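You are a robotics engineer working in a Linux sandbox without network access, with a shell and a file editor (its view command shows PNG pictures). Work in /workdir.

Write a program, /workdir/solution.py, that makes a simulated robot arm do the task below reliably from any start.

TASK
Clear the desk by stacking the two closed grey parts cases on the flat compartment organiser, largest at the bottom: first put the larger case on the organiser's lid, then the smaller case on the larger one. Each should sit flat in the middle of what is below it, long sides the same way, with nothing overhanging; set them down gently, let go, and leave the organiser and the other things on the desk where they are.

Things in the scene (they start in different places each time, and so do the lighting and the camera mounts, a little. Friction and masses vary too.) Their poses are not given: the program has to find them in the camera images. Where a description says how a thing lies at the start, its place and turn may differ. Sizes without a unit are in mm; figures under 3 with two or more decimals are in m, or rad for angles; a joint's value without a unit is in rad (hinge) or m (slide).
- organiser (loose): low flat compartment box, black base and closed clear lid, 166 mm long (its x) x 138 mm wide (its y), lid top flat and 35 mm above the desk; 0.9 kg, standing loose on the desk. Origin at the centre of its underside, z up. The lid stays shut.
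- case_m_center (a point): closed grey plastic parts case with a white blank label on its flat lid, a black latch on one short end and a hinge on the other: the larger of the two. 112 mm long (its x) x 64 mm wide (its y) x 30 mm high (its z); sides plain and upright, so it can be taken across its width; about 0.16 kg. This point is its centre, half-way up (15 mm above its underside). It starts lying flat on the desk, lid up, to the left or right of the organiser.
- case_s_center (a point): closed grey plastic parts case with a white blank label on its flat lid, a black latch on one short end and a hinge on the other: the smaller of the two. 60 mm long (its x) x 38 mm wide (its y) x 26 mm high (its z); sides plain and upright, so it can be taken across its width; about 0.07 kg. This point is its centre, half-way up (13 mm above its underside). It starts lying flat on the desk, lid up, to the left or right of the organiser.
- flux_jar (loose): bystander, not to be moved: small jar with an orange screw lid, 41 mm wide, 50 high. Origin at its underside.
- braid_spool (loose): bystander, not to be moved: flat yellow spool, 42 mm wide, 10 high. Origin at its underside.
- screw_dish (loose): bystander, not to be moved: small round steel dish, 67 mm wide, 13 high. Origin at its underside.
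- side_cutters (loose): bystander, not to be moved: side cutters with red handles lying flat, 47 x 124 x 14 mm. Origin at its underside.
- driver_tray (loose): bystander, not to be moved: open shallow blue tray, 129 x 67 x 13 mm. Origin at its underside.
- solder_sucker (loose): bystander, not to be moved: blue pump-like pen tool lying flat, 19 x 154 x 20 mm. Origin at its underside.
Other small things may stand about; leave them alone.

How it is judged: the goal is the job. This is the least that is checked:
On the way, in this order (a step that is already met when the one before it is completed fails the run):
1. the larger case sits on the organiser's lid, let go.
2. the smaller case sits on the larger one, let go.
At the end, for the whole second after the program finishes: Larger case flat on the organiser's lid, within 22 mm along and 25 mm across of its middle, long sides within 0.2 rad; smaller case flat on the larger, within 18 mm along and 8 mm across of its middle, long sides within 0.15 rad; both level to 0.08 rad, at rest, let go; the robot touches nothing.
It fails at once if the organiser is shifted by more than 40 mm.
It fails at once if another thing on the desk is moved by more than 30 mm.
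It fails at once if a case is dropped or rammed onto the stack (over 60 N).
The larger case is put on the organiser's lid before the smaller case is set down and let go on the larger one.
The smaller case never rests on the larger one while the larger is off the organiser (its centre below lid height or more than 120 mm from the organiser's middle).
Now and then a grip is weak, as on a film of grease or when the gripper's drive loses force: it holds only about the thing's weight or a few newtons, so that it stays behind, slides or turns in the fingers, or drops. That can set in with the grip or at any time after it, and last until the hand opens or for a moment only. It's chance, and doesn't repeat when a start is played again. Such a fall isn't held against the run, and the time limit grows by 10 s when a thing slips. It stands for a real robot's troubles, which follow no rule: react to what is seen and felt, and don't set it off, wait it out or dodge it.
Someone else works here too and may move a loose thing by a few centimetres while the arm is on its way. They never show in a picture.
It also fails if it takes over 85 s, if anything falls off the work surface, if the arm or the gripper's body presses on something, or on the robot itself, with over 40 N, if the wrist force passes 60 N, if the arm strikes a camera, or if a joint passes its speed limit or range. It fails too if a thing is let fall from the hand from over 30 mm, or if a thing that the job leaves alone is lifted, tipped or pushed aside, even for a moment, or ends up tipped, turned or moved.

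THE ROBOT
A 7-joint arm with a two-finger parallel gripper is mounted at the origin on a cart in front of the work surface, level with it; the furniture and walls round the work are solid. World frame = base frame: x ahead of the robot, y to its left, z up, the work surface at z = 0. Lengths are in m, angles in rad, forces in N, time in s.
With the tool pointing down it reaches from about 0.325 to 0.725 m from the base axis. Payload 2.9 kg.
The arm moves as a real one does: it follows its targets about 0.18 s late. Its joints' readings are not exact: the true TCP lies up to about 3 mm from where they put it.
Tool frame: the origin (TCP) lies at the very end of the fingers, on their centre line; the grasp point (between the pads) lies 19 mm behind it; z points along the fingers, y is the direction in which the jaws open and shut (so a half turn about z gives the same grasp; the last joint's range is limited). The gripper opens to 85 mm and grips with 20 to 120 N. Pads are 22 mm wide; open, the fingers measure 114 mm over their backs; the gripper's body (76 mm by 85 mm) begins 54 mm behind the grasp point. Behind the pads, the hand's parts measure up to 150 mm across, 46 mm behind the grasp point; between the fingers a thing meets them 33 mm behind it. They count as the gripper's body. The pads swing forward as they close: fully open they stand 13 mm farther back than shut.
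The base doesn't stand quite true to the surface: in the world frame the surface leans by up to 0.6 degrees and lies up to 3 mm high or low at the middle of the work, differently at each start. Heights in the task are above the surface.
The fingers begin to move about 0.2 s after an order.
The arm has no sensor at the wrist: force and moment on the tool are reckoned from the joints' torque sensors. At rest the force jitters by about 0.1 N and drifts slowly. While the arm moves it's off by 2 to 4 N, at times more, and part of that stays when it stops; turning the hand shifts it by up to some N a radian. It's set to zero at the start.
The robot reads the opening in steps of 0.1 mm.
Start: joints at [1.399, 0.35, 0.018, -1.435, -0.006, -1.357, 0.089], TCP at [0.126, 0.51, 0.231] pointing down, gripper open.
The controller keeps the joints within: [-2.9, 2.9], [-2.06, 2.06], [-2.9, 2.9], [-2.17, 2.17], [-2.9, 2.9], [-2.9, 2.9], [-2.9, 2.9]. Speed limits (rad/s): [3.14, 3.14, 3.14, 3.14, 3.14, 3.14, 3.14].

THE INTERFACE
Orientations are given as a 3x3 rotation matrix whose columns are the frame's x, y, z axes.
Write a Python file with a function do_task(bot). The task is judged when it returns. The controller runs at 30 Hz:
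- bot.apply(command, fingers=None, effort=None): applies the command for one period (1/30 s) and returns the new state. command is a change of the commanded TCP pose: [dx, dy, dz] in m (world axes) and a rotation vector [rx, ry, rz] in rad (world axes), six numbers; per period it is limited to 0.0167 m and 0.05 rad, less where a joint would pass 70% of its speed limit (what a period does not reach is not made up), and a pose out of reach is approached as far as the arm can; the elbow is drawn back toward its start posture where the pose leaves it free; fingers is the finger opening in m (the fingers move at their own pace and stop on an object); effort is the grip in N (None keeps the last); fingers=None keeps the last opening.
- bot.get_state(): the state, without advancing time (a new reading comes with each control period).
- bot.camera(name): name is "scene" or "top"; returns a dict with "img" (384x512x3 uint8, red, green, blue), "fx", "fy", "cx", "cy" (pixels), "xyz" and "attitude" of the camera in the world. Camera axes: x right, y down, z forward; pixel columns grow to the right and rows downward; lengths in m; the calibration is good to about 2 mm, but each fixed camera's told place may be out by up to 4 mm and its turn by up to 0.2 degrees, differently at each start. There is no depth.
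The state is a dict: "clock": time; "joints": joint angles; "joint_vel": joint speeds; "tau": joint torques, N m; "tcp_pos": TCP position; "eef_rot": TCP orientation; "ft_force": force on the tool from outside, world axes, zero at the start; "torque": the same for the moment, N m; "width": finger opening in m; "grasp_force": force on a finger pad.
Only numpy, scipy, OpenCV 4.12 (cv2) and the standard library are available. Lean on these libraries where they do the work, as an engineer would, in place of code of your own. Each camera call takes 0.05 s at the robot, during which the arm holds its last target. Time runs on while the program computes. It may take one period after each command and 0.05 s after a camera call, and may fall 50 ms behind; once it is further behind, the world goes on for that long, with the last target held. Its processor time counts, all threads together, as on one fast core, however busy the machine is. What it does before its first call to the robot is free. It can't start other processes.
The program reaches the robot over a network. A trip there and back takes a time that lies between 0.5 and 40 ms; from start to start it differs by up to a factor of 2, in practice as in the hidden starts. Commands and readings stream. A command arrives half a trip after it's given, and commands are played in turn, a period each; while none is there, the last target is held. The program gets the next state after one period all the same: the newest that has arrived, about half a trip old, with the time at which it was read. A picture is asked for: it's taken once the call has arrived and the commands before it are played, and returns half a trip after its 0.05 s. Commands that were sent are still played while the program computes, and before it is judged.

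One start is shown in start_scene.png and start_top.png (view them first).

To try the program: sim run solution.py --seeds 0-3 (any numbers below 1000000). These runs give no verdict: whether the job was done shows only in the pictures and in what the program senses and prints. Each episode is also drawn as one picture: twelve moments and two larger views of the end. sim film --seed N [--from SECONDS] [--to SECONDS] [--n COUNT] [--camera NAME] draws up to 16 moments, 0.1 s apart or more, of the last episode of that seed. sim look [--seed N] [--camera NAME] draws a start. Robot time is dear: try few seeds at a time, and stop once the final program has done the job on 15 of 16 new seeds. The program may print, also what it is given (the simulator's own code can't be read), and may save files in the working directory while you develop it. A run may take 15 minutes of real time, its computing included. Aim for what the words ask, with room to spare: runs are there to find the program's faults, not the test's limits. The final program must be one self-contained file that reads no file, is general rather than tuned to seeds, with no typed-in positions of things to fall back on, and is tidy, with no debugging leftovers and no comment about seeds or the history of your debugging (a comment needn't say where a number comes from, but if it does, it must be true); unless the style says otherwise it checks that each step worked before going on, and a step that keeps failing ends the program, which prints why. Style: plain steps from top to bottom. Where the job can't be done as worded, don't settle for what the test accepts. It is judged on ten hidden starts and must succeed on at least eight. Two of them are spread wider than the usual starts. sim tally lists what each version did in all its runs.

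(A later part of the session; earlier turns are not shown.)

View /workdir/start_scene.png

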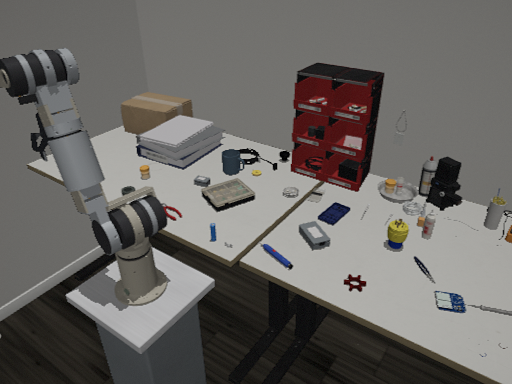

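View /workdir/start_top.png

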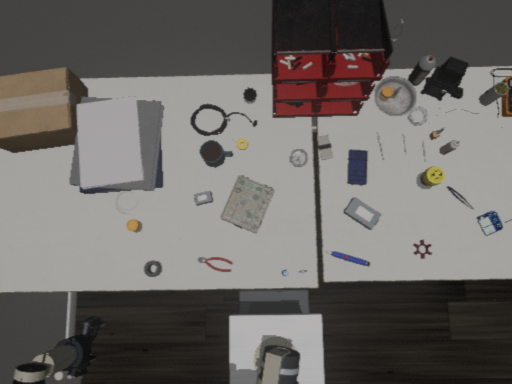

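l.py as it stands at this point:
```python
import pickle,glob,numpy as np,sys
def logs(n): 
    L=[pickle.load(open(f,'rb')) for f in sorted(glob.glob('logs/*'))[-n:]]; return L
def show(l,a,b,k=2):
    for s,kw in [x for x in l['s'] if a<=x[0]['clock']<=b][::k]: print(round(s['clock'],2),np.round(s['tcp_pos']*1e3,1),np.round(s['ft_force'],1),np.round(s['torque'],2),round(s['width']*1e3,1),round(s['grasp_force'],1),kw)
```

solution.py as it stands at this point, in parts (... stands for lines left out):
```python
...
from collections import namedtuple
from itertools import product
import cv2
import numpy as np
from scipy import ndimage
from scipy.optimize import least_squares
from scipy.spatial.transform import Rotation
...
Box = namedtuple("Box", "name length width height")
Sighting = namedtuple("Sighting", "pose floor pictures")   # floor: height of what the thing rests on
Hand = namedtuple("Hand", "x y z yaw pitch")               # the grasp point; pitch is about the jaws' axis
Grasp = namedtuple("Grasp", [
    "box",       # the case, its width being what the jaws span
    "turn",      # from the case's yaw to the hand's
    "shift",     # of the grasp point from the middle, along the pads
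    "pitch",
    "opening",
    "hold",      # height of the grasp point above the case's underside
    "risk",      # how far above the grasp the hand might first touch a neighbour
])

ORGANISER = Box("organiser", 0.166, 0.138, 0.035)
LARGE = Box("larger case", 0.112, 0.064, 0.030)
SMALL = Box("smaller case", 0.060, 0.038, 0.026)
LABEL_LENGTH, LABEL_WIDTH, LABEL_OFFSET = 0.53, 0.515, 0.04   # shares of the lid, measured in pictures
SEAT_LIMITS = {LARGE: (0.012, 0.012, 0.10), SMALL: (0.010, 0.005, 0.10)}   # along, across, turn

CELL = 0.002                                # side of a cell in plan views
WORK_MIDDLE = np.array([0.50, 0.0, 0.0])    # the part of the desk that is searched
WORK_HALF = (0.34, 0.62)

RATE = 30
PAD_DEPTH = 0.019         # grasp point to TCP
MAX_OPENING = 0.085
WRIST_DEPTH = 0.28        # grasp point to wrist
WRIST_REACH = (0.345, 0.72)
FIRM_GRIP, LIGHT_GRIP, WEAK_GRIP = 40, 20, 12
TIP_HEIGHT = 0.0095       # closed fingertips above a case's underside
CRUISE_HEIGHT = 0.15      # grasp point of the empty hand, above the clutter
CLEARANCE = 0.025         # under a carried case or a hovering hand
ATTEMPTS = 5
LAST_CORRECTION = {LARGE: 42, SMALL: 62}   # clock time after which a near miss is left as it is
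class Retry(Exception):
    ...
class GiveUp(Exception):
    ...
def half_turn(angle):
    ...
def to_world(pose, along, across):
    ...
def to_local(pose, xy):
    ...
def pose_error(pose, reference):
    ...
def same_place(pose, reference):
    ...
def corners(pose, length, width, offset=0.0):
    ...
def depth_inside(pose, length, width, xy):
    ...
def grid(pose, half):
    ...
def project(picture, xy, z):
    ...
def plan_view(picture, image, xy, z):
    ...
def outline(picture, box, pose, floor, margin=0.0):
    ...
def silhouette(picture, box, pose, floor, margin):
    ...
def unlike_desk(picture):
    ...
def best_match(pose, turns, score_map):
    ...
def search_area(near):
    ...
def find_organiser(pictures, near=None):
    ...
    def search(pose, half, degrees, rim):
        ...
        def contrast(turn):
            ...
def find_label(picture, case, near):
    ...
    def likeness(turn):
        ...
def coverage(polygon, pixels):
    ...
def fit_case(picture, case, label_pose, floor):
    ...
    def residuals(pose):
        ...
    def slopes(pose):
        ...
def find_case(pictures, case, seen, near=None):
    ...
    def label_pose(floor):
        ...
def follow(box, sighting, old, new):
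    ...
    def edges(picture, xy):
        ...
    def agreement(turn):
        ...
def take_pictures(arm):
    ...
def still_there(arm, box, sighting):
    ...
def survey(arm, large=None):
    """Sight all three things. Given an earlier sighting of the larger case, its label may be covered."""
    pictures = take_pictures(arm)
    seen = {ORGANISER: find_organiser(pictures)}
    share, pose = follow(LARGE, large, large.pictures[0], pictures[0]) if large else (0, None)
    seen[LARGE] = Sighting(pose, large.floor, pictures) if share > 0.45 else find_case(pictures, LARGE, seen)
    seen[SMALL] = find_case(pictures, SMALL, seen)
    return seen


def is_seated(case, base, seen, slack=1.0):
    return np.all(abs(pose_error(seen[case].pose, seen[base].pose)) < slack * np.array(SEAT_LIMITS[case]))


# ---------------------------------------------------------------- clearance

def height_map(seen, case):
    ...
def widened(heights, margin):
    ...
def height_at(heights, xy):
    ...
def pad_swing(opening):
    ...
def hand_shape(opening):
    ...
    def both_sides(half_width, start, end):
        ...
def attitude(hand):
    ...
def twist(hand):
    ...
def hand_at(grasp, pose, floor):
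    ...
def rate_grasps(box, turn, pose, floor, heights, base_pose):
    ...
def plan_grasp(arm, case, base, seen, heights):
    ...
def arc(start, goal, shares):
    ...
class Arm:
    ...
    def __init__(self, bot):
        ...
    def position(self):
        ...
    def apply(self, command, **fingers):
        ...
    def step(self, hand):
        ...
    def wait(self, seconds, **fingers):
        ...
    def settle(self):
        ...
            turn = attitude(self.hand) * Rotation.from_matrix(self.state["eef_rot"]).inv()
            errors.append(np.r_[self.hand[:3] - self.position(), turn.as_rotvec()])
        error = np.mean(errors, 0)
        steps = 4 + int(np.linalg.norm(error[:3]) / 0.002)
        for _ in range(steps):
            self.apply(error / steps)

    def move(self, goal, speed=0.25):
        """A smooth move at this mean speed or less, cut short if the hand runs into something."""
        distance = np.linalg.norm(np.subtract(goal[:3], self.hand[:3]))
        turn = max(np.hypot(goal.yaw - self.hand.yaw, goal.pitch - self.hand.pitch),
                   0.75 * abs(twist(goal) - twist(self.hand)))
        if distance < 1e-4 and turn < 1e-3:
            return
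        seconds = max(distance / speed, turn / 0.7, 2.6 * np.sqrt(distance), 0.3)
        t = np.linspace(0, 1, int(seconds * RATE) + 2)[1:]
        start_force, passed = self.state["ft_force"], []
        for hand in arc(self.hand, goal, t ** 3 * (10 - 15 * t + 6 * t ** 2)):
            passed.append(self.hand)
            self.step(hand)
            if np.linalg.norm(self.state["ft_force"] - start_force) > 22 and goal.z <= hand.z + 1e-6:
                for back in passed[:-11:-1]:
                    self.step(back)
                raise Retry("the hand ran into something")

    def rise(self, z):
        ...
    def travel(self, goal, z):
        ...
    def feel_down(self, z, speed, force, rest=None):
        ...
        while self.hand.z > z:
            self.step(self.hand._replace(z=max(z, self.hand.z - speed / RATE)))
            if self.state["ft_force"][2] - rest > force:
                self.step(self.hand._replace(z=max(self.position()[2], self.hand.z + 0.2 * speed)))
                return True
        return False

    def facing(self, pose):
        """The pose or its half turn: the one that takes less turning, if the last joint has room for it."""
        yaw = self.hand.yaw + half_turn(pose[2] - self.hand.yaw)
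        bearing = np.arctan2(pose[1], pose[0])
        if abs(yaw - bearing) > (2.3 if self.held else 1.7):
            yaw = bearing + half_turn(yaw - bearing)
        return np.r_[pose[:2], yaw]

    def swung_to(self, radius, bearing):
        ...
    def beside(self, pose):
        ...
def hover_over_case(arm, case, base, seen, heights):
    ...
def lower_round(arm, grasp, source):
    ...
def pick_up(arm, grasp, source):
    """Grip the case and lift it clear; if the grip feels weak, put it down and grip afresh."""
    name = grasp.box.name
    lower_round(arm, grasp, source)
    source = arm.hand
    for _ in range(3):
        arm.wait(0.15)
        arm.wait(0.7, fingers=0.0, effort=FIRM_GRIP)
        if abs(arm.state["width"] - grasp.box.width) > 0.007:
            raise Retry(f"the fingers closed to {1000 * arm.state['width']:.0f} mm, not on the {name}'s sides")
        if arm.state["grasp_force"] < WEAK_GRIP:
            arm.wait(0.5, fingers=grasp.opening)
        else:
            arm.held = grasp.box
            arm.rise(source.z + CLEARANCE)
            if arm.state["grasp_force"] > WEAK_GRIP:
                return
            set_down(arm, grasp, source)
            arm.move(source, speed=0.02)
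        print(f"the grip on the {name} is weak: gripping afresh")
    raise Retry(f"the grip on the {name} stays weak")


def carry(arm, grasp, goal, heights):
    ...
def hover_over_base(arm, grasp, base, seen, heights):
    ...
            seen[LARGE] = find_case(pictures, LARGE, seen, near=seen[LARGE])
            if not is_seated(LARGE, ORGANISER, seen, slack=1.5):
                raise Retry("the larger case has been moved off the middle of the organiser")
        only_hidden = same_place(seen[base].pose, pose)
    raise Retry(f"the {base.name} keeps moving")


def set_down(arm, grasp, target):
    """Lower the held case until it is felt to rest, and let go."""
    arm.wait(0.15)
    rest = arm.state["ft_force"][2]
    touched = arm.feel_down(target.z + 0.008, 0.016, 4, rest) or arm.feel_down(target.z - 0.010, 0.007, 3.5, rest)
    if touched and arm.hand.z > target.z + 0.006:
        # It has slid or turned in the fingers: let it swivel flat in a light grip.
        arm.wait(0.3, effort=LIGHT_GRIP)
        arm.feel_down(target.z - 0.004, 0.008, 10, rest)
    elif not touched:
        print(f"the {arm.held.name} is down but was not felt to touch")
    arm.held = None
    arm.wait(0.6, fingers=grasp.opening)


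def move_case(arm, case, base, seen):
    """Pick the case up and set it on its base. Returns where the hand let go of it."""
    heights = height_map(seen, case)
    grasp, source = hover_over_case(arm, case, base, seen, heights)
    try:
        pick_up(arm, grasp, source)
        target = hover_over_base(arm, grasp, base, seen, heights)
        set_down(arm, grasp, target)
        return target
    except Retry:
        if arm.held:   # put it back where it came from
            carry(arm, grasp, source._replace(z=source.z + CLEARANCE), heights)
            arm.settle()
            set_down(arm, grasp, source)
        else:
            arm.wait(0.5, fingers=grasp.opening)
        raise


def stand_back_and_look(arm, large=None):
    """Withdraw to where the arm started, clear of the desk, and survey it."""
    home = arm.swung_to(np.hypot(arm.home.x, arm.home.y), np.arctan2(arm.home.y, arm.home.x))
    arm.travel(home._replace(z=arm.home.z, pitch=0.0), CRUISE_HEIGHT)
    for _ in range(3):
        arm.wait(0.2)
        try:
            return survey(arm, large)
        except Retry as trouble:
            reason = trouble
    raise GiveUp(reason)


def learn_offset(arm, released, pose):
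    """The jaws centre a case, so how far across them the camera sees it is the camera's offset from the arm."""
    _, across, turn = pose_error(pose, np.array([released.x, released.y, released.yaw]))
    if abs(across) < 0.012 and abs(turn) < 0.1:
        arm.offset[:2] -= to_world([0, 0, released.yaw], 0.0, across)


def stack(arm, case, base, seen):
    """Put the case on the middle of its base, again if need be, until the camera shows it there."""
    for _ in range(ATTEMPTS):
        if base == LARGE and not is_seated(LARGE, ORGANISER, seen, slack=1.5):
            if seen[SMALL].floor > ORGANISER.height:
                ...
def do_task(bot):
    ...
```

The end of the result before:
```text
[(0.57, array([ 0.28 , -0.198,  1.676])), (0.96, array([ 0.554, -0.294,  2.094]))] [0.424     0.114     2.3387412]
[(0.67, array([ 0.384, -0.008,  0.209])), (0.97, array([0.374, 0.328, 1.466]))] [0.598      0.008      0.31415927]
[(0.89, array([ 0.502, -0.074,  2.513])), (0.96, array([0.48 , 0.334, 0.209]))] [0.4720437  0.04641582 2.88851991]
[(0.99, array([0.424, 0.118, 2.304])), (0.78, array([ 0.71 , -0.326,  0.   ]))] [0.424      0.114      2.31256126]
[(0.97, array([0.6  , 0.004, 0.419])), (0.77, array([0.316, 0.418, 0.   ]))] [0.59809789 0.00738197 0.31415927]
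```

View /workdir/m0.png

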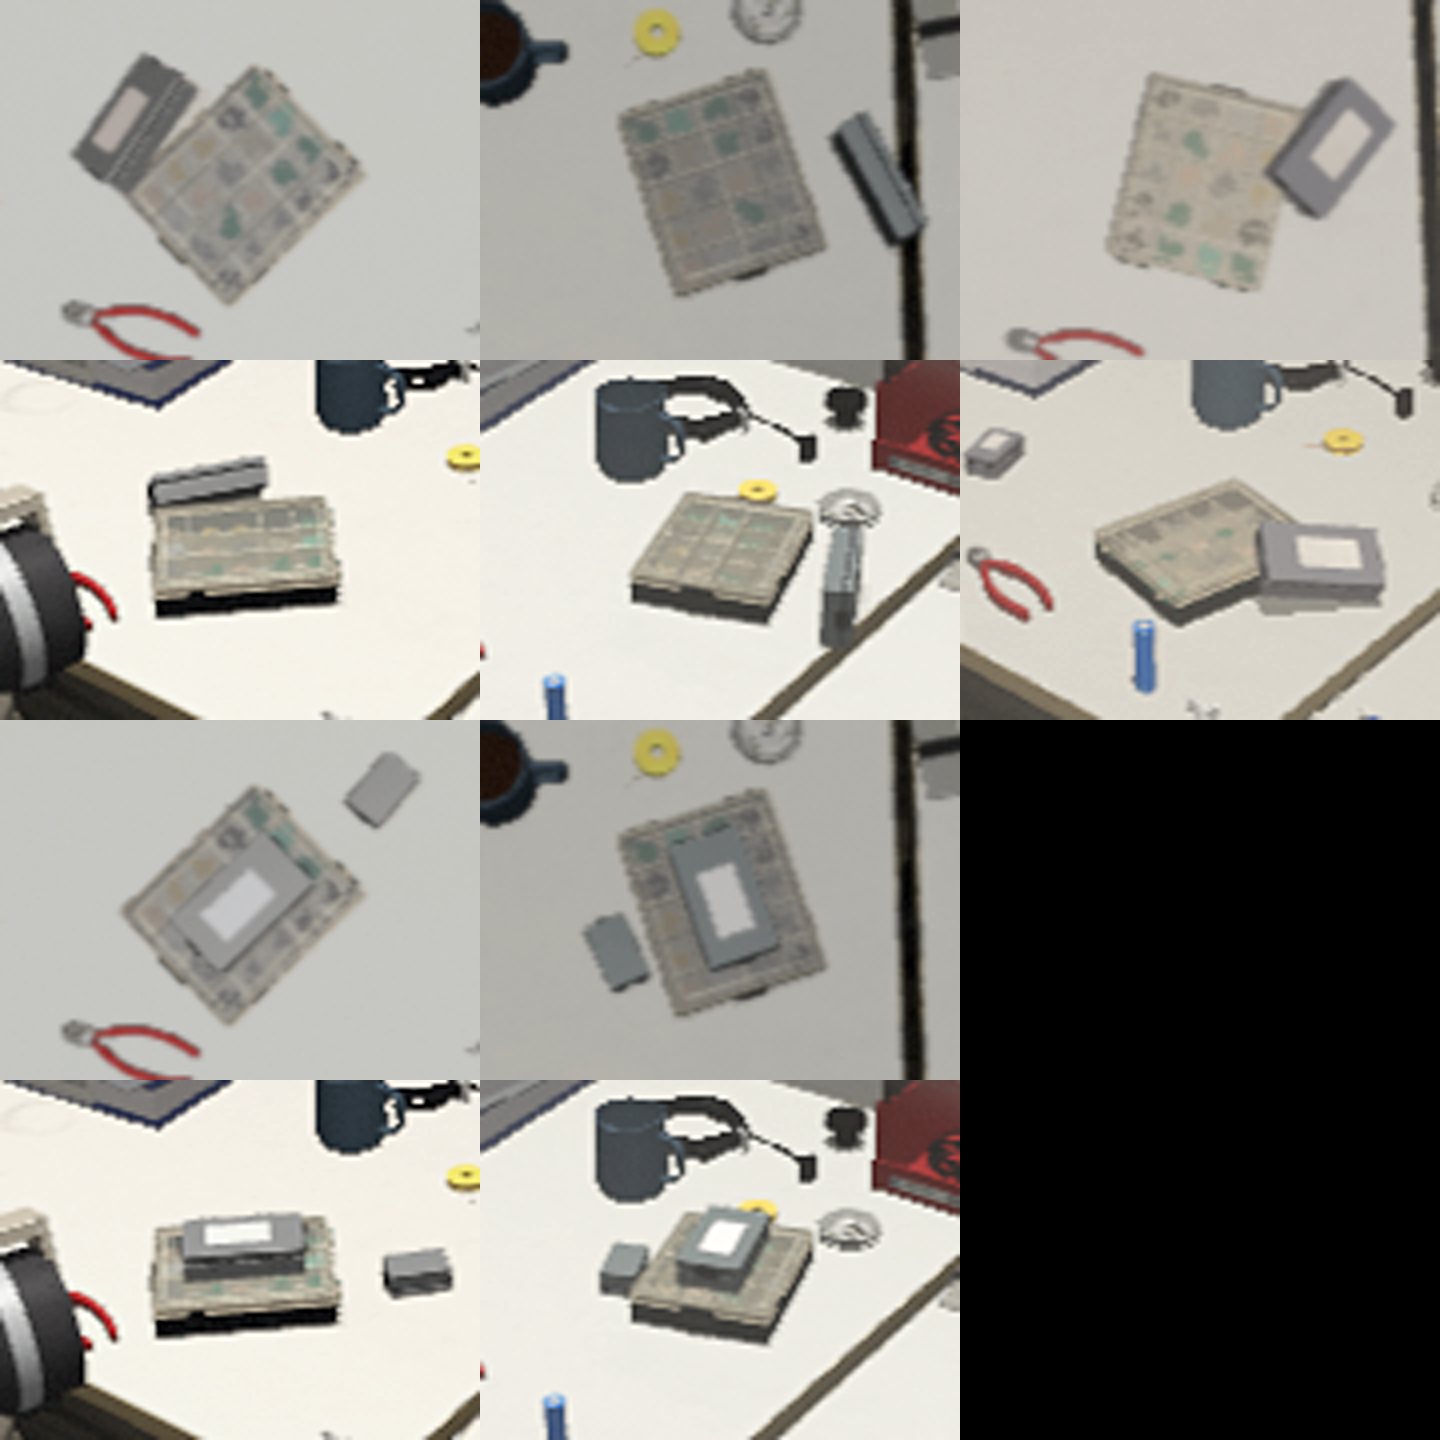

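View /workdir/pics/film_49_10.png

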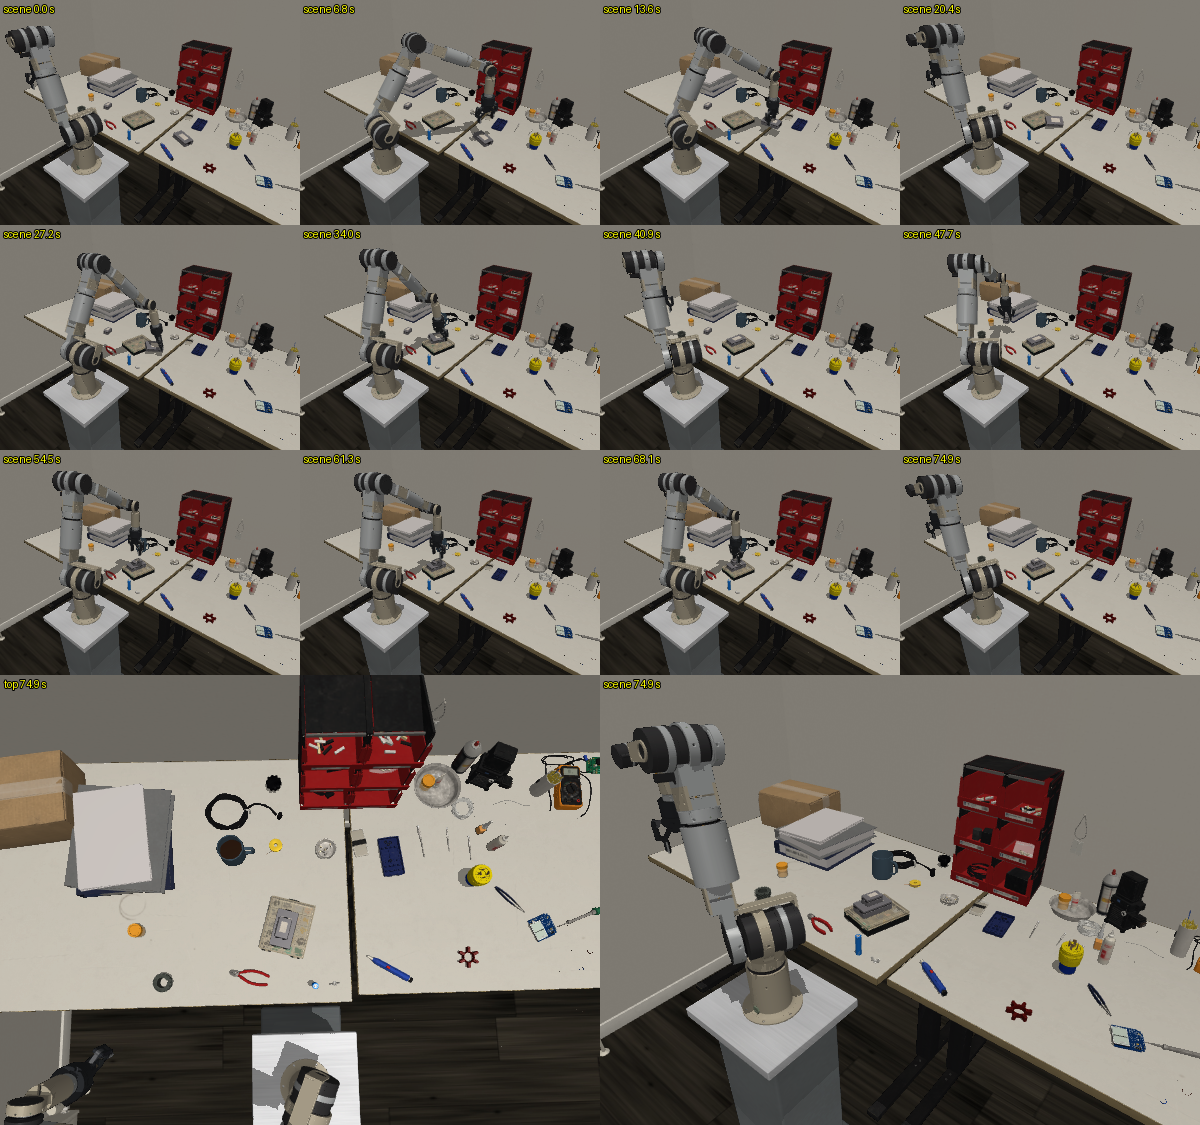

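```bash
cd /workdir; python3 - <<'E'
s=open('solution.py').read()
def rep(a,b):
    global s
    assert s.count(a)==1,(s.count(a),a); s=s.replace(a,b)
rep('''    seen[LARGE] = Sighting(pose, large.floor, pictures) if share > 0.45 else find_case(pictures, LARGE, seen)
''','''    if share < 0.45:
        seen[LARGE] = find_case(pictures, LARGE, seen)
    elif np.allclose(pose, large.pose, atol=0.003):
        seen[LARGE] = large   # its pictures show it uncovered
    else:
        seen[LARGE] = Sighting(pose, large.floor, pictures)
''')
rep('''        set_down(arm, grasp, target)
        return target
''','''        squarely_held = abs(arm.state["width"] - grasp.box.width) < 0.003
        set_down(arm, grasp, target)
        return target if squarely_held else None
''')
rep('Returns where the hand let go of it."""','Returns where the hand let go, if the jaws had centred it."""')
open('solution.py','w').write(s)
E
./mkdev.sh; sim run dev.py --seeds 200-207 > b1.txt 2>&1; grep -v "follow\|survey\|drawn" b1.txt
```

```text
seed 200: ran (44.43 s, 4.64 s of it while the program computed)
  peaks (forces smoothed over 0.04 s; joint_speed as a share of its limit): {'wrist_N': 9.85, 'joint_speed': 0.24}
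  printed:
      [0.2] plan_grasp [0.0, -0.011, 0.0, 0.085, 0.021, 0.0]
      [9.3] pick_up w 63.1 f 48
      [16.6] set_down dz 1.5
    20.4 s: the larger case is off the middle of the organiser by -3.1 mm along, 3.2 mm across, 0.007 rad
      [20.4] plan_grasp [0.0, 0.0, 0.0, 0.072, 0.026, 0.0]
      [31.8] pick_up w 37.1 f 42
      [38.5] set_down dz -0.2
    42.2 s: the smaller case is off the middle of the larger case by 1.7 mm along, 0.1 mm across, -0.007 rad
    done: both cases are stacked
seed 201: ran (41.56 s, 4.64 s of it while the program computed)
  peaks (forces smoothed over 0.04 s; joint_speed as a share of its limit): {'wrist_N': 11.17, 'joint_speed': 0.42}
  printed:
      [0.2] plan_grasp [0.0, 0.0, 0.0, 0.085, 0.021, 0.0]
      [8.7] pick_up w 63.1 f 48
      [15.6] set_down dz -1.6
    18.7 s: the larger case is off the middle of the organiser by 1.7 mm along, 0.1 mm across, 0.012 rad
      [18.7] plan_grasp [0.0, 0.0, 0.0, 0.072, 0.026, 0.0]
      [29.5] pick_up w 36.8 f 42
      [36.5] set_down dz 2.6
    39.3 s: the smaller case is off the middle of the larger case by 4.5 mm along, 0.2 mm across, -0.019 rad
    done: both cases are stacked
seed 202: ran (55.31 s, 6.09 s of it while the program computed)
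  peaks (forces smoothed over 0.04 s; joint_speed as a share of its limit): {'wrist_N': 15.76, 'joint_speed': 0.26}
  printed:
      [0.2] plan_grasp [0.0, 0.0, 0.0, 0.085, 0.021, 0.0]
      [12.0] pick_up w 63.0 f 48
      [18.5] set_down dz 1.7
    21.9 s: the larger case is off the middle of the organiser by 8.4 mm along, -4.0 mm across, -0.001 rad
      [21.9] plan_grasp [0.0, 0.0, 0.0, 0.072, 0.026, 0.0]
    31.4 s: the smaller case slipped out of the fingers
    34.6 s: the smaller case is off the middle of the larger case by -199.0 mm along, 80.1 mm across, 1.070 rad
      [34.6] plan_grasp [0.0, 0.0, 0.0, 0.072, 0.026, 0.0]
      [43.2] pick_up w 37.0 f 42
      [49.7] set_down dz -0.4
    53.0 s: the smaller case is off the middle of the larger case by 3.1 mm along, -0.4 mm across, 0.002 rad
    done: both cases are stacked
seed 203: ran (50.43 s, 4.96 s of it while the program computed)
  peaks (forces smoothed over 0.04 s; joint_speed as a share of its limit): {'wrist_N': 9.67, 'joint_speed': 0.38}; upsets: ['case_m was moved 23 mm at 3.2 s']
  printed:
      [0.2] plan_grasp [0.0, 0.0, 0.0, 0.085, 0.021, 0.0]
    the larger case is hidden or has moved: looking again
      [7.7] plan_grasp [0.0, 0.0, 0.0, 0.085, 0.021, 0.0]
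      [14.7] pick_up w 63.1 f 47
      [21.0] set_down dz 1.2
    24.6 s: the larger case is off the middle of the organiser by 1.6 mm along, -0.4 mm across, 0.008 rad
      [24.6] plan_grasp [0.0, 0.0, 0.0, 0.072, 0.026, 0.0]
      [37.1] pick_up w 37.2 f 41
      [44.6] set_down dz -2.0
    48.2 s: the smaller case is off the middle of the larger case by 8.0 mm along, 0.5 mm across, -0.005 rad
    done: both cases are stacked
seed 204: ran (43.37 s, 4.74 s of it while the program computed)
  peaks (forces smoothed over 0.04 s; joint_speed as a share of its limit): {'wrist_N': 9.77, 'joint_speed': 0.52}
  printed:
      [0.2] plan_grasp [0.0, 0.0, 0.0, 0.085, 0.021, 0.0]
      [9.7] pick_up w 63.2 f 47
      [16.2] set_down dz -0.2
    19.6 s: the larger case is off the middle of the organiser by -0.6 mm along, -0.4 mm across, 0.006 rad
      [19.6] plan_grasp [0.0, 0.0, 0.0, 0.072, 0.026, 0.0]
      [30.6] pick_up w 37.1 f 42
      [37.8] set_down dz 1.0
    41.1 s: the smaller case is off the middle of the larger case by -1.9 mm along, 0.2 mm across, -0.013 rad
    done: both cases are stacked
seed 205: ran (85.45 s, 8.4 s of it while the program computed)
  peaks (forces smoothed over 0.04 s; joint_speed as a share of its limit): {'wrist_N': 13.41, 'joint_speed': 0.34}; upsets: ['case_m was moved 21 mm at 3.1 s']
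  printed:
      [0.2] plan_grasp [0.0, 0.022, -0.2, 0.085, 0.023, 0.0]
    the larger case is hidden or has moved: looking again
      [7.8] plan_grasp [0.0, 0.032, -0.2, 0.085, 0.023, 0.0]
      [14.9] pick_up w 63.1 f 47
      [21.8] set_down dz 3.9
    25.7 s: the larger case is off the middle of the organiser by 0.2 mm along, 0.9 mm across, 0.021 rad
      [25.7] plan_grasp [0.0, 0.0, 0.0, 0.072, 0.026, 0.0]
      [37.8] pick_up w 37.1 f 41
      [45.8] set_down dz 3.0
    49.5 s: the smaller case is off the middle of the larger case by 6.3 mm along, 3.7 mm across, 0.178 rad
      [49.5] plan_grasp [0.0, 0.0, 0.0, 0.072, 0.026, 0.0]
      [58.3] pick_up w 38.3 f 38
      [62.6] set_down dz 1.7
    66.3 s: the smaller case is off the middle of the larger case by -0.6 mm along, 4.2 mm across, -0.197 rad
      [66.3] plan_grasp [0.0, 0.0, 0.0, 0.072, 0.026, 0.0]
      [75.1] pick_up w 37.4 f 40
      [79.5] set_down dz 1.2
    83.1 s: the smaller case is off the middle of the larger case by 0.2 mm along, 2.4 mm across, 0.126 rad
    done: both cases are stacked
seed 206: ran (47.66 s, 5.22 s of it while the program computed)
  peaks (forces smoothed over 0.04 s; joint_speed as a share of its limit): {'wrist_N': 6.06, 'joint_speed': 0.52}; upsets: ['case_m was moved 22 mm at 4.9 s']
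  printed:
      [0.2] plan_grasp [0.0, 0.0, 0.0, 0.085, 0.021, 0.0]
    the larger case is hidden or has moved: looking again
      [10.1] plan_grasp [0.0, 0.0, 0.0, 0.085, 0.021, 0.0]
      [17.3] pick_up w 63.1 f 48
      [23.9] set_down dz -0.9
    27.4 s: the larger case is off the middle of the organiser by -0.9 mm along, 0.8 mm across, -0.000 rad
      [27.4] plan_grasp [0.0, 0.0, 0.0, 0.072, 0.026, 0.0]
      [35.7] pick_up w 37.0 f 42
      [42.1] set_down dz 4.7
    45.4 s: the smaller case is off the middle of the larger case by 2.5 mm along, -0.7 mm across, 0.000 rad
    done: both cases are stacked
seed 207: ran (51.67 s, 5.13 s of it while the program computed)
  peaks (forces smoothed over 0.04 s; joint_speed as a share of its limit): {'wrist_N': 8.94, 'joint_speed': 0.48}; upsets: ['case_m was moved 16 mm at 4.6 s']
  printed:
      [0.2] plan_grasp [0.0, 0.0, 0.0, 0.085, 0.021, 0.0]
    the larger case is hidden or has moved: looking again
      [10.2] plan_grasp [0.0, 0.0, 0.0, 0.085, 0.021, 0.0]
      [17.4] pick_up w 63.2 f 48
      [25.4] set_down dz -1.2
    28.8 s: the larger case is off the middle of the organiser by 0.6 mm along, -0.4 mm across, 0.028 rad
      [28.8] plan_grasp [0.0, 0.0, 0.0, 0.072, 0.026, 0.0]
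      [39.2] pick_up w 37.2 f 40
      [46.2] set_down dz -0.2
    49.5 s: the smaller case is off the middle of the larger case by -2.2 mm along, -0.8 mm across, 0.025 rad
    done: both cases are stacked
8 run
```

```bash
cd /workdir; sed -n '/seed 205: ran/,/seed 206/p' b1.txt | grep "survey\|follow"; cat > t11.py <<'E'
from l import *
from solution import *
for l in logs(8):
    T=l['s'][-1][0]['clock']
    if 52<T<54: show(l,29.8,31.6,1)
    if T>80:
        pickle.dump(l,open('l205.pkl','wb'));ims=[]
        for t,n,p in l['pics']:
            if n=='top' and any(abs(t-x)<.5 for x in(25.7,49.5,66.3,83.1)):
                if t<30: seen={ORGANISER:find_organiser((p,))};m=seen[LARGE]=find_case((p,),LARGE,seen)
                u,v=np.meshgrid(np.linspace(-.075,.075,376),np.linspace(-.05,.05,251));px=np.float32(project(p,to_world(m.pose,u,v),.091))
                a=cv2.remap(p['img'],px,None,cv2.INTER_CUBIC);b=cv2.remap(p['img'],px,None,cv2.INTER_NEAREST)
                ims.append(np.clip(np.vstack([a,b])*1.3,0,255).astype(np.uint8));print(t,find_label(p,SMALL,None),find_case((p,),SMALL,seen).pose,m.pose)
        cv2.imwrite('m0.png',np.hstack(ims)[...,::-1])
E
python3 t11.py
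```

View /workdir/m0.png

```text
      [0.2] survey org [0.594, -0.008, 0.349]@0 lar [0.483, 0.26, 3.63]@0 sma [0.436, -0.325, 1.063]@0 offset [0. 0. 0.]
      [5.2] follow larger case 0.88 [12.0, 18.0, 0.0]
      [5.2] follow larger case 0.96 [12.0, 18.0, 0.0]
      [11.0] follow larger case 0.83 [-0.0, 0.0, 0.0]
      [11.0] follow larger case 1.01 [-0.0, 0.0, 0.0]
      [18.7] follow organiser 0.31 [0.0, 0.0, 0.0]
      [18.7] follow organiser 0.69 [0.0, 0.0, 0.0]
      [25.7] survey org [0.594, -0.008, 0.349]@0 lar [0.594, -0.007, 3.512]@35 sma [0.436, -0.325, 1.064]@0 offset [0. 0. 0.]
      [34.2] follow smaller case 0.37 [32.0, -60.0, -400.0]
      [34.2] follow smaller case 0.94 [0.0, 0.0, 0.0]
      [42.7] follow larger case 0.48 [26.0, 48.0, -250.0]
      [42.7] follow larger case 0.71 [-0.0, 0.0, 0.0]
      [49.5] follow larger case 0.76 [-0.0, 0.0, 0.0]
      [49.5] survey org [0.594, -0.008, 0.349]@0 lar [0.594, -0.007, 3.512]@35 sma [0.589, -0.013, 0.548]@65 offset [ 0.3 -0.9  0. ]
      [54.7] follow smaller case 0.48 [-30.0, -40.0, -150.0]
      [54.7] follow smaller case 0.82 [0.0, 0.0, 0.0]
      [59.4] follow larger case 0.49 [28.0, 46.0, -200.0]
      [59.4] follow larger case 0.80 [-0.0, 0.0, 0.0]
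      [66.3] follow larger case 0.83 [-0.0, 0.0, 0.0]
      [66.3] survey org [0.594, -0.008, 0.349]@0 lar [0.594, -0.007, 3.512]@35 sma [0.596, -0.011, 0.173]@65 offset [ 0.3 -0.9  0. ]
      [71.5] follow smaller case 0.49 [-20.0, -48.0, -200.0]
      [71.5] follow smaller case 0.88 [0.0, 0.0, 0.0]
      [76.1] follow larger case 0.47 [28.0, 48.0, -250.0]
      [76.1] follow larger case 0.81 [-0.0, 0.0, 0.0]
      [83.1] follow larger case 0.82 [-0.0, 0.0, 0.0]
      [83.1] survey org [0.594, -0.008, 0.349]@0 lar [0.594, -0.007, 3.512]@35 sma [0.595, -0.009, 0.496]@65 offset [ 0.3 -0.9  0. ]
29.81 [577.4 242.8   6.7] [0.4 0.8 1.4] [-0.11 -0.05  0.06] 72.0 0.0 {'fingers': 0.0, 'effort': 40}
29.84 [577.4 242.8   6.7] [0.3 0.6 1.4] [-0.11 -0.02  0.06] 72.0 0.0 {'fingers': 0.0, 'effort': 40}
29.88 [577.4 242.8   6.6] [0.4 0.5 1.4] [-0.13 -0.03  0.05] 69.6 0.0 {'fingers': 0.0, 'effort': 40}
29.91 [577.4 242.8   6.6] [0.4 0.5 1.4] [-0.12 -0.03  0.04] 65.1 0.0 {'fingers': 0.0, 'effort': 40}
29.94 [577.4 242.8   6.6] [0.4 0.6 1.4] [-0.12 -0.03  0.03] 60.3 0.0 {'fingers': 0.0, 'effort': 40}
29.98 [577.3 242.8   6.6] [0.4 0.6 1.5] [-0.13 -0.02  0.06] 55.3 0.0 {'fingers': 0.0, 'effort': 40}
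30.01 [577.3 242.8   6.6] [0.4 0.5 1.4] [-0.13 -0.02  0.05] 50.3 0.0 {'fingers': 0.0, 'effort': 40}
30.04 [577.3 242.8   6.6] [0.4 0.6 1.4] [-0.11 -0.03  0.05] 45.3 0.0 {'fingers': 0.0, 'effort': 40}
30.07 [577.4 242.9   6.6] [0.5 0.5 1.9] [-0.02 -0.08  0.04] 40.2 0.4 {'fingers': 0.0, 'effort': 40}
30.11 [577.7 243.    7.2] [0.2 0.8 3.2] [0.02 0.02 0.02] 37.0 41.9 {'fingers': 0.0, 'effort': 40}
30.14 [577.7 242.7   6.8] [-1.2  1.1 14.8] [ 0.34 -0.02  0.01] 37.0 44.1 {'fingers': 0.0, 'effort': 40}
30.18 [577.8 242.6   6.9] [-0.3  0.   0.8] [0.03 0.   0.02] 37.0 42.0 {'fingers': 0.0, 'effort': 40}
30.21 [577.7 242.5   6.9] [0.  0.8 3.2] [0.16 0.03 0.04] 37.0 42.4 {'fingers': 0.0, 'effort': 40}
30.24 [577.7 242.5   6.9] [0.1 0.2 4.6] [0.03 0.06 0.03] 37.0 42.5 {'fingers': 0.0, 'effort': 40}
30.27 [577.7 242.5   6.9] [-0.3  0.8  3.7] [0.13 0.1  0.04] 37.0 42.4 {'fingers': 0.0, 'effort': 40}
30.31 [577.7 242.5   6.9] [0.3 0.4 3. ] [ 0.03 -0.01  0.03] 37.0 42.4 {'fingers': 0.0, 'effort': 40}
30.34 [577.7 242.5   6.8] [0.1 0.7 3. ] [0.06 0.06 0.04] 37.0 42.3 {'fingers': 0.0, 'effort': 40}
30.38 [577.7 242.5   6.6] [0.4 0.5 0.9] [-0.01  0.03  0.02] 37.7 13.7 {}
30.41 [577.7 242.5   6.6] [ 0.1 -0.  -0.1] [-0.01  0.02  0.03] 37.8 6.6 {}
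30.44 [577.7 242.5   6.6] [0.3 0.3 0.5] [-0.01 -0.    0.04] 37.9 5.0 {}
30.48 [577.7 242.5   6.6] [0.6 0.3 0.2] [-0.01 -0.02  0.03] 37.9 4.7 {}
30.51 [577.7 242.5   6.6] [0.6 0.3 0.3] [-0.01 -0.    0.03] 37.9 4.5 {}
30.54 [577.7 242.5   6.6] [0.4 0.3 0.3] [-0.01 -0.02  0.04] 37.9 4.5 {}
30.57 [577.5 242.4   6.6] [ 1.2  0.4 -0.2] [ 0.04 -0.07  0.04] 37.9 4.5 {}
30.61 [576.5 241.9   6.6] [ 1.5  0.  -0.8] [ 0.11 -0.04  0.1 ] 37.9 4.5 {}
30.64 [575.2 241.2   6.9] [ 1.9  0.  -3.1] [0.14 0.03 0.17] 37.9 4.4 {}
30.68 [574.1 240.5   8.2] [ 1.2 -0.3 -2.7] [0.12 0.05 0.12] 37.9 4.3 {}
30.71 [573.4 240.   10.6] [ 0.5 -0.9 -3.3] [0.16 0.06 0.07] 37.9 3.9 {}
30.74 [573.3 239.9  13.6] [ 0.1 -1.2 -3.3] [0.2  0.09 0.  ] 37.9 3.4 {}
30.77 [573.7 239.9  17. ] [ 0.2 -0.7 -2.1] [0.15 0.07 0.04] 37.9 2.8 {}
30.81 [574.3 240.   20.3] [ 0.8  0.2 -1.8] [0.13 0.07 0.11] 37.8 1.8 {}
30.84 [575.1 240.3  23.1] [ 0.4  0.9 -0.8] [0.13 0.03 0.04] 34.8 0.0 {}
30.88 [575.7 240.7  25.3] [ 0.6  1.  -1. ] [0.15 0.03 0.06] 29.6 0.0 {}
30.91 [576.1 240.8  26.9] [ 0.6  1.  -1.5] [0.18 0.04 0.09] 24.3 0.0 {}
30.94 [576.4 240.9  28. ] [ 0.6  0.1 -1.9] [0.19 0.06 0.06] 19.0 0.0 {}
30.98 [576.6 240.9  28.9] [ 0.6 -0.  -2.1] [0.19 0.05 0.03] 13.5 0.0 {'fingers': 0.07200000000000001}
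31.01 [576.7 241.1  29.4] [ 0.6 -0.2 -2.4] [0.2  0.06 0.05] 8.2 0.0 {'fingers': 0.07200000000000001}
31.04 [576.9 241.1  29.8] [ 0.5 -0.2 -2.3] [0.21 0.07 0.03] 2.9 0.0 {'fingers': 0.07200000000000001}
31.07 [577.  241.2  30. ] [ 0.8 -0.6 -2.4] [0.19 0.07 0.04] 0.2 0.0 {'fingers': 0.07200000000000001}
31.11 [577.  241.3  30.2] [ 0.8 -0.9 -2.5] [0.19 0.06 0.04] 0.0 0.0 {'fingers': 0.07200000000000001}
31.14 [577.1 241.5  30.3] [ 0.7 -0.8 -2.5] [0.21 0.06 0.03] 0.0 0.0 {'fingers': 0.07200000000000001}
31.18 [577.1 241.7  30.4] [ 0.4 -0.8 -2.3] [0.19 0.05 0.02] 2.5 0.0 {'fingers': 0.07200000000000001}
31.21 [577.2 241.8  30.5] [ 0.6 -0.8 -2.4] [0.2  0.06 0.02] 7.2 0.0 {'fingers': 0.07200000000000001}
31.24 [577.3 241.8  30.6] [ 0.3 -0.9 -2.3] [0.2  0.06 0.01] 12.0 0.0 {'fingers': 0.07200000000000001}
31.27 [577.3 241.9  30.7] [ 0.5 -0.9 -2. ] [0.17 0.06 0.  ] 17.1 0.0 {'fingers': 0.07200000000000001}
31.31 [577.4 241.9  30.8] [ 0.4 -1.2 -2.1] [0.17 0.06 0.01] 22.1 0.0 {'fingers': 0.07200000000000001}
31.34 [577.4 241.9  30.8] [ 0.5 -1.2 -2. ] [0.17 0.05 0.01] 27.0 0.0 {'fingers': 0.07200000000000001}
31.38 [577.5 241.9  30.9] [ 0.3 -1.3 -2.2] [ 0.19  0.06 -0.01] 32.0 0.0 {'fingers': 0.07200000000000001}
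31.41 [577.5 242.   30.9] [ 0.4 -1.4 -2.1] [ 0.17  0.05 -0.02] 37.1 0.0 {'fingers': 0.07200000000000001}
31.44 [577.4 242.1  30.9] [ 0.4 -1.2 -2.2] [ 0.19  0.07 -0.  ] 42.0 0.0 {'fingers': 0.07200000000000001}
31.48 [577.4 242.2  30.9] [ 0.4 -1.1 -2.4] [ 0.19  0.07 -0.01] 47.0 0.0 {}
31.51 [577.4 242.3  31. ] [ 0.4 -1.2 -2.4] [0.2  0.06 0.01] 52.0 0.0 {}
31.54 [577.4 242.3  31. ] [ 0.4 -1.1 -2.5] [0.22 0.06 0.01] 56.8 0.0 {}
31.57 [577.4 242.3  31. ] [ 0.5 -1.2 -2.6] [ 0.2   0.07 -0.01] 61.8 0.0 {}
25.7417 (0.9726039171218872, array([ 0.436     , -0.324     ,  1.04719755])) [ 0.43637504 -0.32532861  1.06364523] [ 0.59385389 -0.00708673  3.51189909]
49.5417 (0.9064154624938965, array([ 0.604     , -0.012     ,  0.41887902])) [ 0.58937794 -0.01283924  0.5482756 ] [ 0.59385389 -0.00708673  3.51189909]
66.35 (0.912306010723114, array([ 0.612     , -0.01      ,  0.20943951])) [ 0.5959612  -0.01076099  0.17281283] [ 0.59385389 -0.00708673  3.51189909]
83.1917 (0.9110350608825684, array([ 0.61      , -0.01      ,  0.62831853])) [ 0.59454113 -0.00941348  0.49649244] [ 0.59385389 -0.00708673  3.51189909]
```

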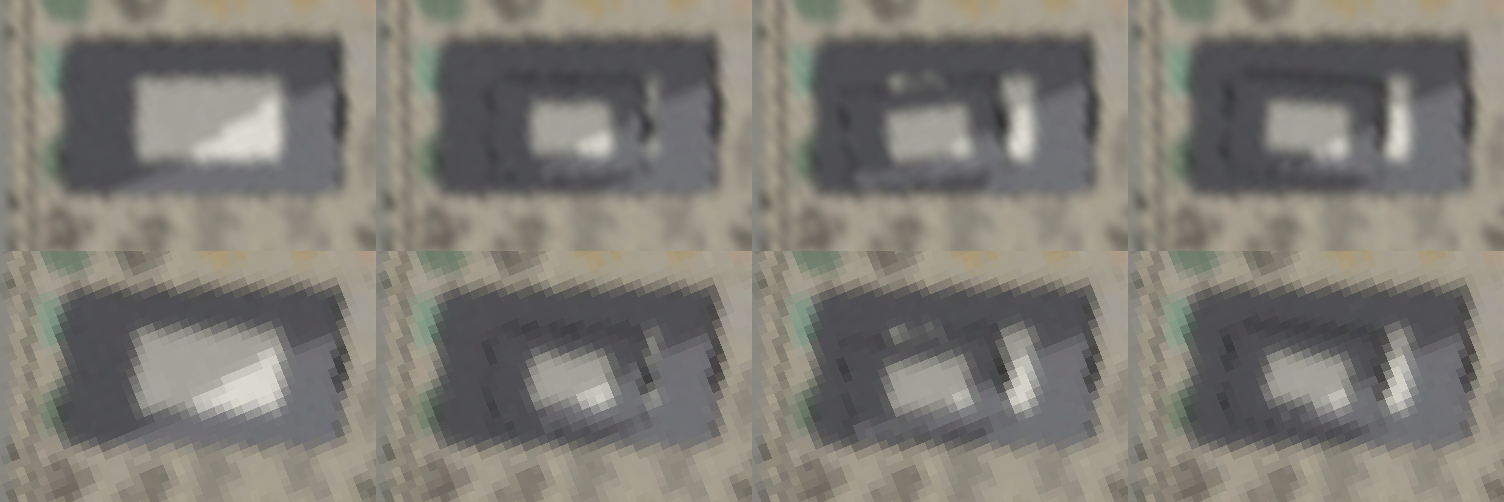

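```bash
cd /workdir; cat > mkbench.py <<'E'
from l import *
from solution import *
import solution as S
B=[];rng=np.random.default_rng(0)
def lp(top,case,floor):
    sc,a=find_label(top,case,None);c=np.asarray(top['xyz']);n=floor/(c[2]-case.height);return np.r_[a[:2]+n*(c[:2]-a[:2]),a[2]]
items=[]
for l in logs(40):
    T=l['s'][-1][0]['clock'];tops=[p for t,n,p in l['pics'] if n=='top']
    if 38<T<72 and find_label(tops[-1],LARGE,None)[0]<.85: items.append((tops[-1],SMALL,.065,'stack'))
for s in (0,1,2,3,4,6,8,9,12,13,14,15,20,23):
    t=pickle.load(open('data/s%d.pkl'%s,'rb'))['top'];items+=[(t,SMALL,0,'small'),(t,LARGE,0,'large')]
for top,case,fl,tag in items:
    p0=lp(top,case,fl);ref=fit_case(top,case,p0,fl);B.append((tag+'0',top,case,p0,fl,ref))
    for k in range(3):
        c=project(top,ref[:2],fl+case.height);th=rng.uniform(0,2*np.pi);v,u=np.mgrid[:384,:512]
        f=1-rng.uniform(.25,.38)*np.clip(.5+((u-c[0])*np.cos(th)+(v-c[1])*np.sin(th)-rng.uniform(-4,4))/1.5,0,1)
        t=dict(top,img=np.uint8(np.round(top['img']*f[...,None])));p=lp(t,case,fl)
        if np.linalg.norm(p[:2]-ref[:2])>.02: print('lost',tag);continue
        B.append((tag,t,case,p,fl,ref))
l=pickle.load(open('l205.pkl','rb'))
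for t,n,p in l['pics']:
    if n=='top' and any(abs(t-x)<.5 for x in(49.5,66.3,83.1)): B.append(('real',p,SMALL,lp(p,SMALL,.065),.065,np.array([0.59385,-0.00709,3.5119])))
pickle.dump(B,open('bench.pkl','wb'));print(len(B))
E
python3 mkbench.py
cat > bench.py <<'E'
from solution import *
import solution as S,pickle,time
from multiprocessing import Pool
B=pickle.load(open('bench.pkl','rb'))
def fit(picture, case, label_pose, floor, vary=0, loss='soft_l1', fs=5, shadow=0,ridge=1e-3):
    rows, columns = np.nonzero(silhouette(picture, case, label_pose, floor, 0.012))
    pixels, colours = np.c_[columns, rows].astype(float), picture["img"][rows, columns].astype(float)
    bearing = np.arctan2(*(pixels - pixels.mean(0)).T) * 4 / np.pi
    sectors = np.clip(1 - abs((bearing[:, None] - np.arange(8) + 4) % 8 - 4), 0, 1)
    lid_z, offset = floor + case.height, LABEL_OFFSET * case.length
    def regions(pose):
        label = coverage(project(picture, corners(pose, LABEL_LENGTH * case.length, LABEL_WIDTH * case.width, offset), lid_z), pixels)
        lid = coverage(project(picture, corners(pose, case.length, case.width), lid_z), pixels)
        body = np.maximum(lid, coverage(outline(picture, case, pose, floor), pixels))
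        a=label[:,None]*sectors if vary&1 else label; b=(lid-label)[:,None]*sectors if vary&2 else lid-label
        return np.c_[a,b,(body - lid)[:, None] * sectors, (1 - body)[:, None] * sectors]
    def res(R,light=1):
        R=R*light;paint=np.linalg.solve(R.T@R+ridge*np.eye(R.shape[1]),R.T@colours);return (R@paint-colours).ravel()
    def run(guess,light=1):
        f=lambda p:res(regions(p),light)
        j=lambda p:np.stack([(f(p+s)-f(p-s))/(2*s.sum()) for s in np.diag([3e-4,3e-4,5e-3])],1)
        return least_squares(f,guess,j,x_scale=[.001,.001,.03],loss=loss,f_scale=fs,max_nfev=15)
    G=[np.r_[to_world(label_pose,(2*e-1)*offset,0),label_pose[2]+e*np.pi] for e in (0,1)]
    fits=[run(g) for g in G];best=min(fits,key=lambda f:f.cost)
    if shadow:
        R=regions(best.x);mid=pixels-pixels.mean(0);span=np.abs(mid).max()*.6
        Ls=[(1-.3*np.clip(.5+(mid@[np.cos(t),np.sin(t)]-d)/1.5,0,1))[:,None] for t in np.radians(np.arange(0,360,15)) for d in np.arange(-span,span,1.0)]+[1]
        L=min(Ls,key=lambda L:np.abs(res(R,L)).sum())
        if L is not 1: best=min([run(g,L) for g in G]+[best],key=lambda f:f.cost)
    return best.x
V={'base':{},'vary1':dict(vary=1),'vary3':dict(vary=3),'vary3c':dict(vary=3,loss='cauchy'),'cauchy':dict(loss='cauchy',fs=3),'vary3lin':dict(vary=3,fs=20),'shadow':dict(shadow=1)}
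def go(a):
    tag,p,c,p0,fl,ref=B[a[0]];t=time.time();return np.r_[pose_error(fit(p,c,p0,fl,**V[a[1]]),ref)*1e3,time.time()-t]
if __name__=='__main__':
  tags=np.array([b[0] for b in B])
  with Pool(4) as P:
    for v in V:
        E=np.array(P.map(go,[(i,v) for i in range(len(B))]));print(v,E[:,3].mean().round(2),'real',E[tags=='real'][:,:3].round(1).tolist())
        for t in('stack0','small0','large0','stack','small','large'): e=abs(E[tags==t][:,:3]);print('   ',t,np.sqrt((e**2).mean(0)).round(1),e.max(0).round(1))
E
OMP_NUM_THREADS=1 OPENBLAS_NUM_THREADS=1 python3 bench.py 2>/dev/null
```

```text
lost stack
lost stack
lost stack
lost stack
lost stack
lost stack
lost stack
lost stack
lost stack
lost stack
lost stack
lost stack
lost stack
lost stack
lost small
lost small
lost small
lost small
lost small
lost small
lost small
lost large
lost small
lost small
lost large
lost small
lost small
lost small
lost large
lost small
lost large
lost large
lost small
lost small
lost small
lost small
lost small
lost small
lost small
lost small
lost large
lost large
lost large
148
base 0.07 real [[6.2, 3.7, 178.0], [-0.6, 4.2, -197.5], [0.2, 2.4, 126.2]]
    stack0 [0. 0. 0.] [0. 0. 0.]
    small0 [0. 0. 0.] [0. 0. 0.]
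    large0 [0. 0. 0.] [0. 0. 0.]
    stack [  6.1   2.4 298.5] [  14.3    7.7 1217.4]
    small [ 1.2  2.  69.5] [  3.1   5.3 159. ]
    large [ 5.7  2.7 42.5] [ 26.3   8.6 127.7]
vary1 0.07 real [[5.9, 3.5, 153.0], [-0.6, 4.3, -198.2], [0.2, 2.5, 120.1]]
    stack0 [0.  0.  1.6] [0.1 0.1 3.6]
    small0 [0.  0.1 4.5] [ 0.   0.4 13.2]
    large0 [0.  0.  0.4] [0.  0.1 1.3]
    stack [  6.4   2.7 278.5] [  14.2   10.1 1096.2]
    small [ 1.1  1.9 75.8] [  3.    4.4 185.5]
    large [ 5.5  2.7 37.1] [ 27.   10.  140.2]
vary3 0.08 real [[5.3, 3.4, 148.6], [-0.8, 3.3, -228.6], [0.1, 2.3, 128.2]]
    stack0 [ 2.1  0.3 13.7] [ 5.5  0.7 28.1]
    small0 [0.1 0.2 7.7] [ 0.1  0.5 21. ]
    large0 [0.1 0.1 1.1] [0.2 0.2 2.6]
    stack [  3.1   1.8 279.8] [   8.2    5.9 1419.5]
    small [ 0.4  0.8 27.6] [ 1.   2.  77.8]
    large [ 1.7  2.1 12.3] [ 8.3  7.7 43.6]
vary3c 0.08 real [[5.4, 2.1, 75.1], [-0.9, 2.6, -203.3], [-0.1, 2.1, 134.1]]
    stack0 [ 1.2  0.3 11.2] [ 5.3  0.6 26.9]
    small0 [0.1 0.1 3.4] [ 0.3  0.2 10.4]
    large0 [0.2 0.1 3.9] [0.8 0.2 9.7]
    stack [  3.3   1.7 283.3] [  11.7    5.6 1424.6]
    small [ 1.   0.6 30.5] [ 4.   1.3 86.1]
    large [ 2.3  1.8 24.2] [  9.4   6.5 107. ]
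cauchy 0.07 real [[6.8, 3.8, 181.9], [-0.2, 3.4, -165.3], [-0.6, 2.6, 192.5]]
    stack0 [0.9 0.1 9.7] [ 3.8  0.3 27.5]
    small0 [0.2 0.1 4.7] [ 0.6  0.2 13.4]
    large0 [0.3 0.1 4.2] [ 0.8  0.2 10.2]
    stack [  5.9   2.5 303.3] [  13.4    7.4 1284.2]
    small [ 1.3  1.8 71.6] [  3.7   3.6 146.7]
    large [ 5.9  2.9 54.7] [ 25.3   8.2 140.5]
vary3lin 0.08 real [[5.3, 4.4, 154.7], [-0.7, 3.9, -208.1], [0.1, 3.0, 110.1]]
    stack0 [ 2.3  0.4 14.4] [ 5.6  1.  33. ]
    small0 [ 0.1  0.3 11.2] [ 0.3  0.8 23.3]
    large0 [0.3 0.2 3.9] [0.7 0.5 9.4]
    stack [  3.6   1.9 278.7] [   8.2    7.1 1410.3]
    small [ 0.5  1.1 32.1] [  1.    2.8 102. ]
    large [ 1.7  2.3 12. ] [ 8.4  8.3 38.4]
shadow 0.16 real [[6.2, 3.2, 132.3], [-0.6, 3.9, -201.7], [-0.0, 1.7, 72.7]]
    stack0 [0.1 0.1 3.2] [0.2 0.4 7.6]
    small0 [0.1 0.1 2.8] [0.2 0.3 8.9]
    large0 [0.  0.1 3.6] [ 0.1  0.4 10.6]
    stack [  3.4   1.1 242.1] [   8.3    4.2 1186.4]
    small [ 0.3  0.7 20.4] [ 1.   1.9 66.7]
    large [ 0.6  1.7 14.1] [ 1.6  8.7 44. ]
```

```bash
cd /workdir; python3 - <<'E'
s=open('solution.py').read()
def rep(a,b):
    global s
    assert s.count(a)==1,(s.count(a),a); s=s.replace(a,b)
def between(a,b,new):
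    global s
    i=s.index(a); j=s.index(b,i) if b else len(s); s=s[:i]+new+s[j:]
rep('''def is_seated(''','''def patchiness(seen):
    """How unevenly the worse of the two labels is lit. A shadow's edge on a label spoils its fit."""
    spreads = []
    for case in (LARGE, SMALL):
        pose, floor, (top, _) = seen[case]
        core = grid(pose, (0.14 * case.length, 0.14 * case.width))
        core += to_world(pose, LABEL_OFFSET * case.length, 0.0) - pose[:2]
        grey = plan_view(top, top["img"].mean(2), core, floor + case.height)
        spreads.append(np.ptp(grey) / grey.max())
    return max(spreads)


def is_seated(''')
rep('''    def move(self, goal, speed=0.25):
        """A smooth move at this mean speed or less, cut short if the hand runs into something."""
''','''    def grip_is_weak(self):
        return self.state["grasp_force"] < WEAK_GRIP

    def move(self, goal, speed=0.25, until=None):
        """A smooth move at this mean speed or less, cut short by until() or if the hand runs into something."""
''')
rep('''            passed.append(self.hand)
''','''            if until and until():
                return
            passed.append(self.hand)
''')
between('''        if arm.state["grasp_force"] < WEAK_GRIP:
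            arm.wait''','''    raise Retry(f"the grip on''','''        arm.held = grasp.box
        arm.move(source._replace(z=source.z + CLEARANCE), until=arm.grip_is_weak)
        if not arm.grip_is_weak():
            return
        print(f"the grip on the {name} is weak: gripping afresh")
        arm.feel_down(source.z, 0.016, 6)
        arm.let_go(grasp.opening)
        arm.move(source, speed=0.02)
''')
rep('''    def facing(self''','''    def let_go(self, opening):
        self.held = None
        self.wait(0.6, fingers=opening)

    def facing(self''')
rep('''    arm.held = None
    arm.wait(0.6, fingers=grasp.opening)
''','''    arm.let_go(grasp.opening)
''')
rep('''            arm.wait(0.5, fingers=grasp.opening)
        raise''','''            arm.let_go(grasp.opening)
        raise''')
between('def stand_back_and_look','def learn_offset','''def stand_back_and_look(arm, large=None):
    """Survey the desk from where the arm started, or from farther round if its shadow spoils the view."""
    surveys = []
    for swing in (0.0, 0.25, 0.5):
        aside = arm.swung_to(np.hypot(arm.home.x, arm.home.y), np.arctan2(arm.home.y, arm.home.x) + swing)
        arm.travel(aside._replace(z=arm.home.z, pitch=0.0), CRUISE_HEIGHT)
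        arm.wait(0.2)
        try:
            surveys.append(survey(arm, large))
        except Retry as trouble:
            reason = trouble
            continue
        if patchiness(surveys[-1]) < EVENLY_LIT:
            break
    if not surveys:
        raise GiveUp(reason)
    return min(surveys, key=patchiness)


''')
rep('''CELL = 0.002 ''','''EVENLY_LIT = 0.10                           # largest spread of brightness within a label
CELL = 0.002 ''')
open('solution.py','w').write(s)
E
cat > t12.py <<'E'
from solution import *
import pickle
B=pickle.load(open('bench.pkl','rb'));out={}
for tag,p,c,p0,fl,ref in B:
    pose=fit_case(p,c,p0,fl);sg=Sighting(pose,fl,(p,None));import solution as S
    S.LARGE=S.SMALL=c;v=patchiness({c:sg});out.setdefault(tag,[]).append((v,*abs(pose_error(pose,ref))))
for t,v in out.items():
    v=np.array(v);ok=v[:,0]<.1;print(t,len(v),np.percentile(v[:,0],[0,50,100]).round(3),'passed',ok.sum(),(v[ok,1:].max(0)*1e3).round(1) if ok.any() else '')
T=pickle.load(open('tops.pkl','rb'));Q=pickle.load(open('Q.pkl','rb'));S.LARGE,S.SMALL=LARGE,SMALL
v=np.array([patchiness({LARGE:Sighting(Q[s][1][1],0,(T[s],0)),SMALL:Sighting(Q[s][2][1],0,(T[s],0))}) for s in range(184)]);print(np.sort(v)[-10:].round(3),np.argsort(v)[-10:])
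E
python3 t12.py
```

```text
stack0 19 [0.026 0.047 0.072] passed 19 [0. 0. 0.]
stack 43 [0.043 0.145 0.421] passed 12 [  6.9   2.8 159.1]
small0 14 [0.031 0.056 0.065] passed 14 [0. 0. 0.]
small 21 [0.067 0.147 0.361] passed 7 [ 1.5  2.  79.3]
large0 14 [0.006 0.017 0.025] passed 14 [0. 0. 0.]
large 34 [0.011 0.274 0.378] passed 6 [ 10.1   2.  127.7]
real 3 [0.159 0.191 0.248] passed 0 
[0.069 0.069 0.069 0.07  0.074 0.075 0.076 0.081 0.087 0.237] [174  89  68  99 104 119 135 132  11  94]
```

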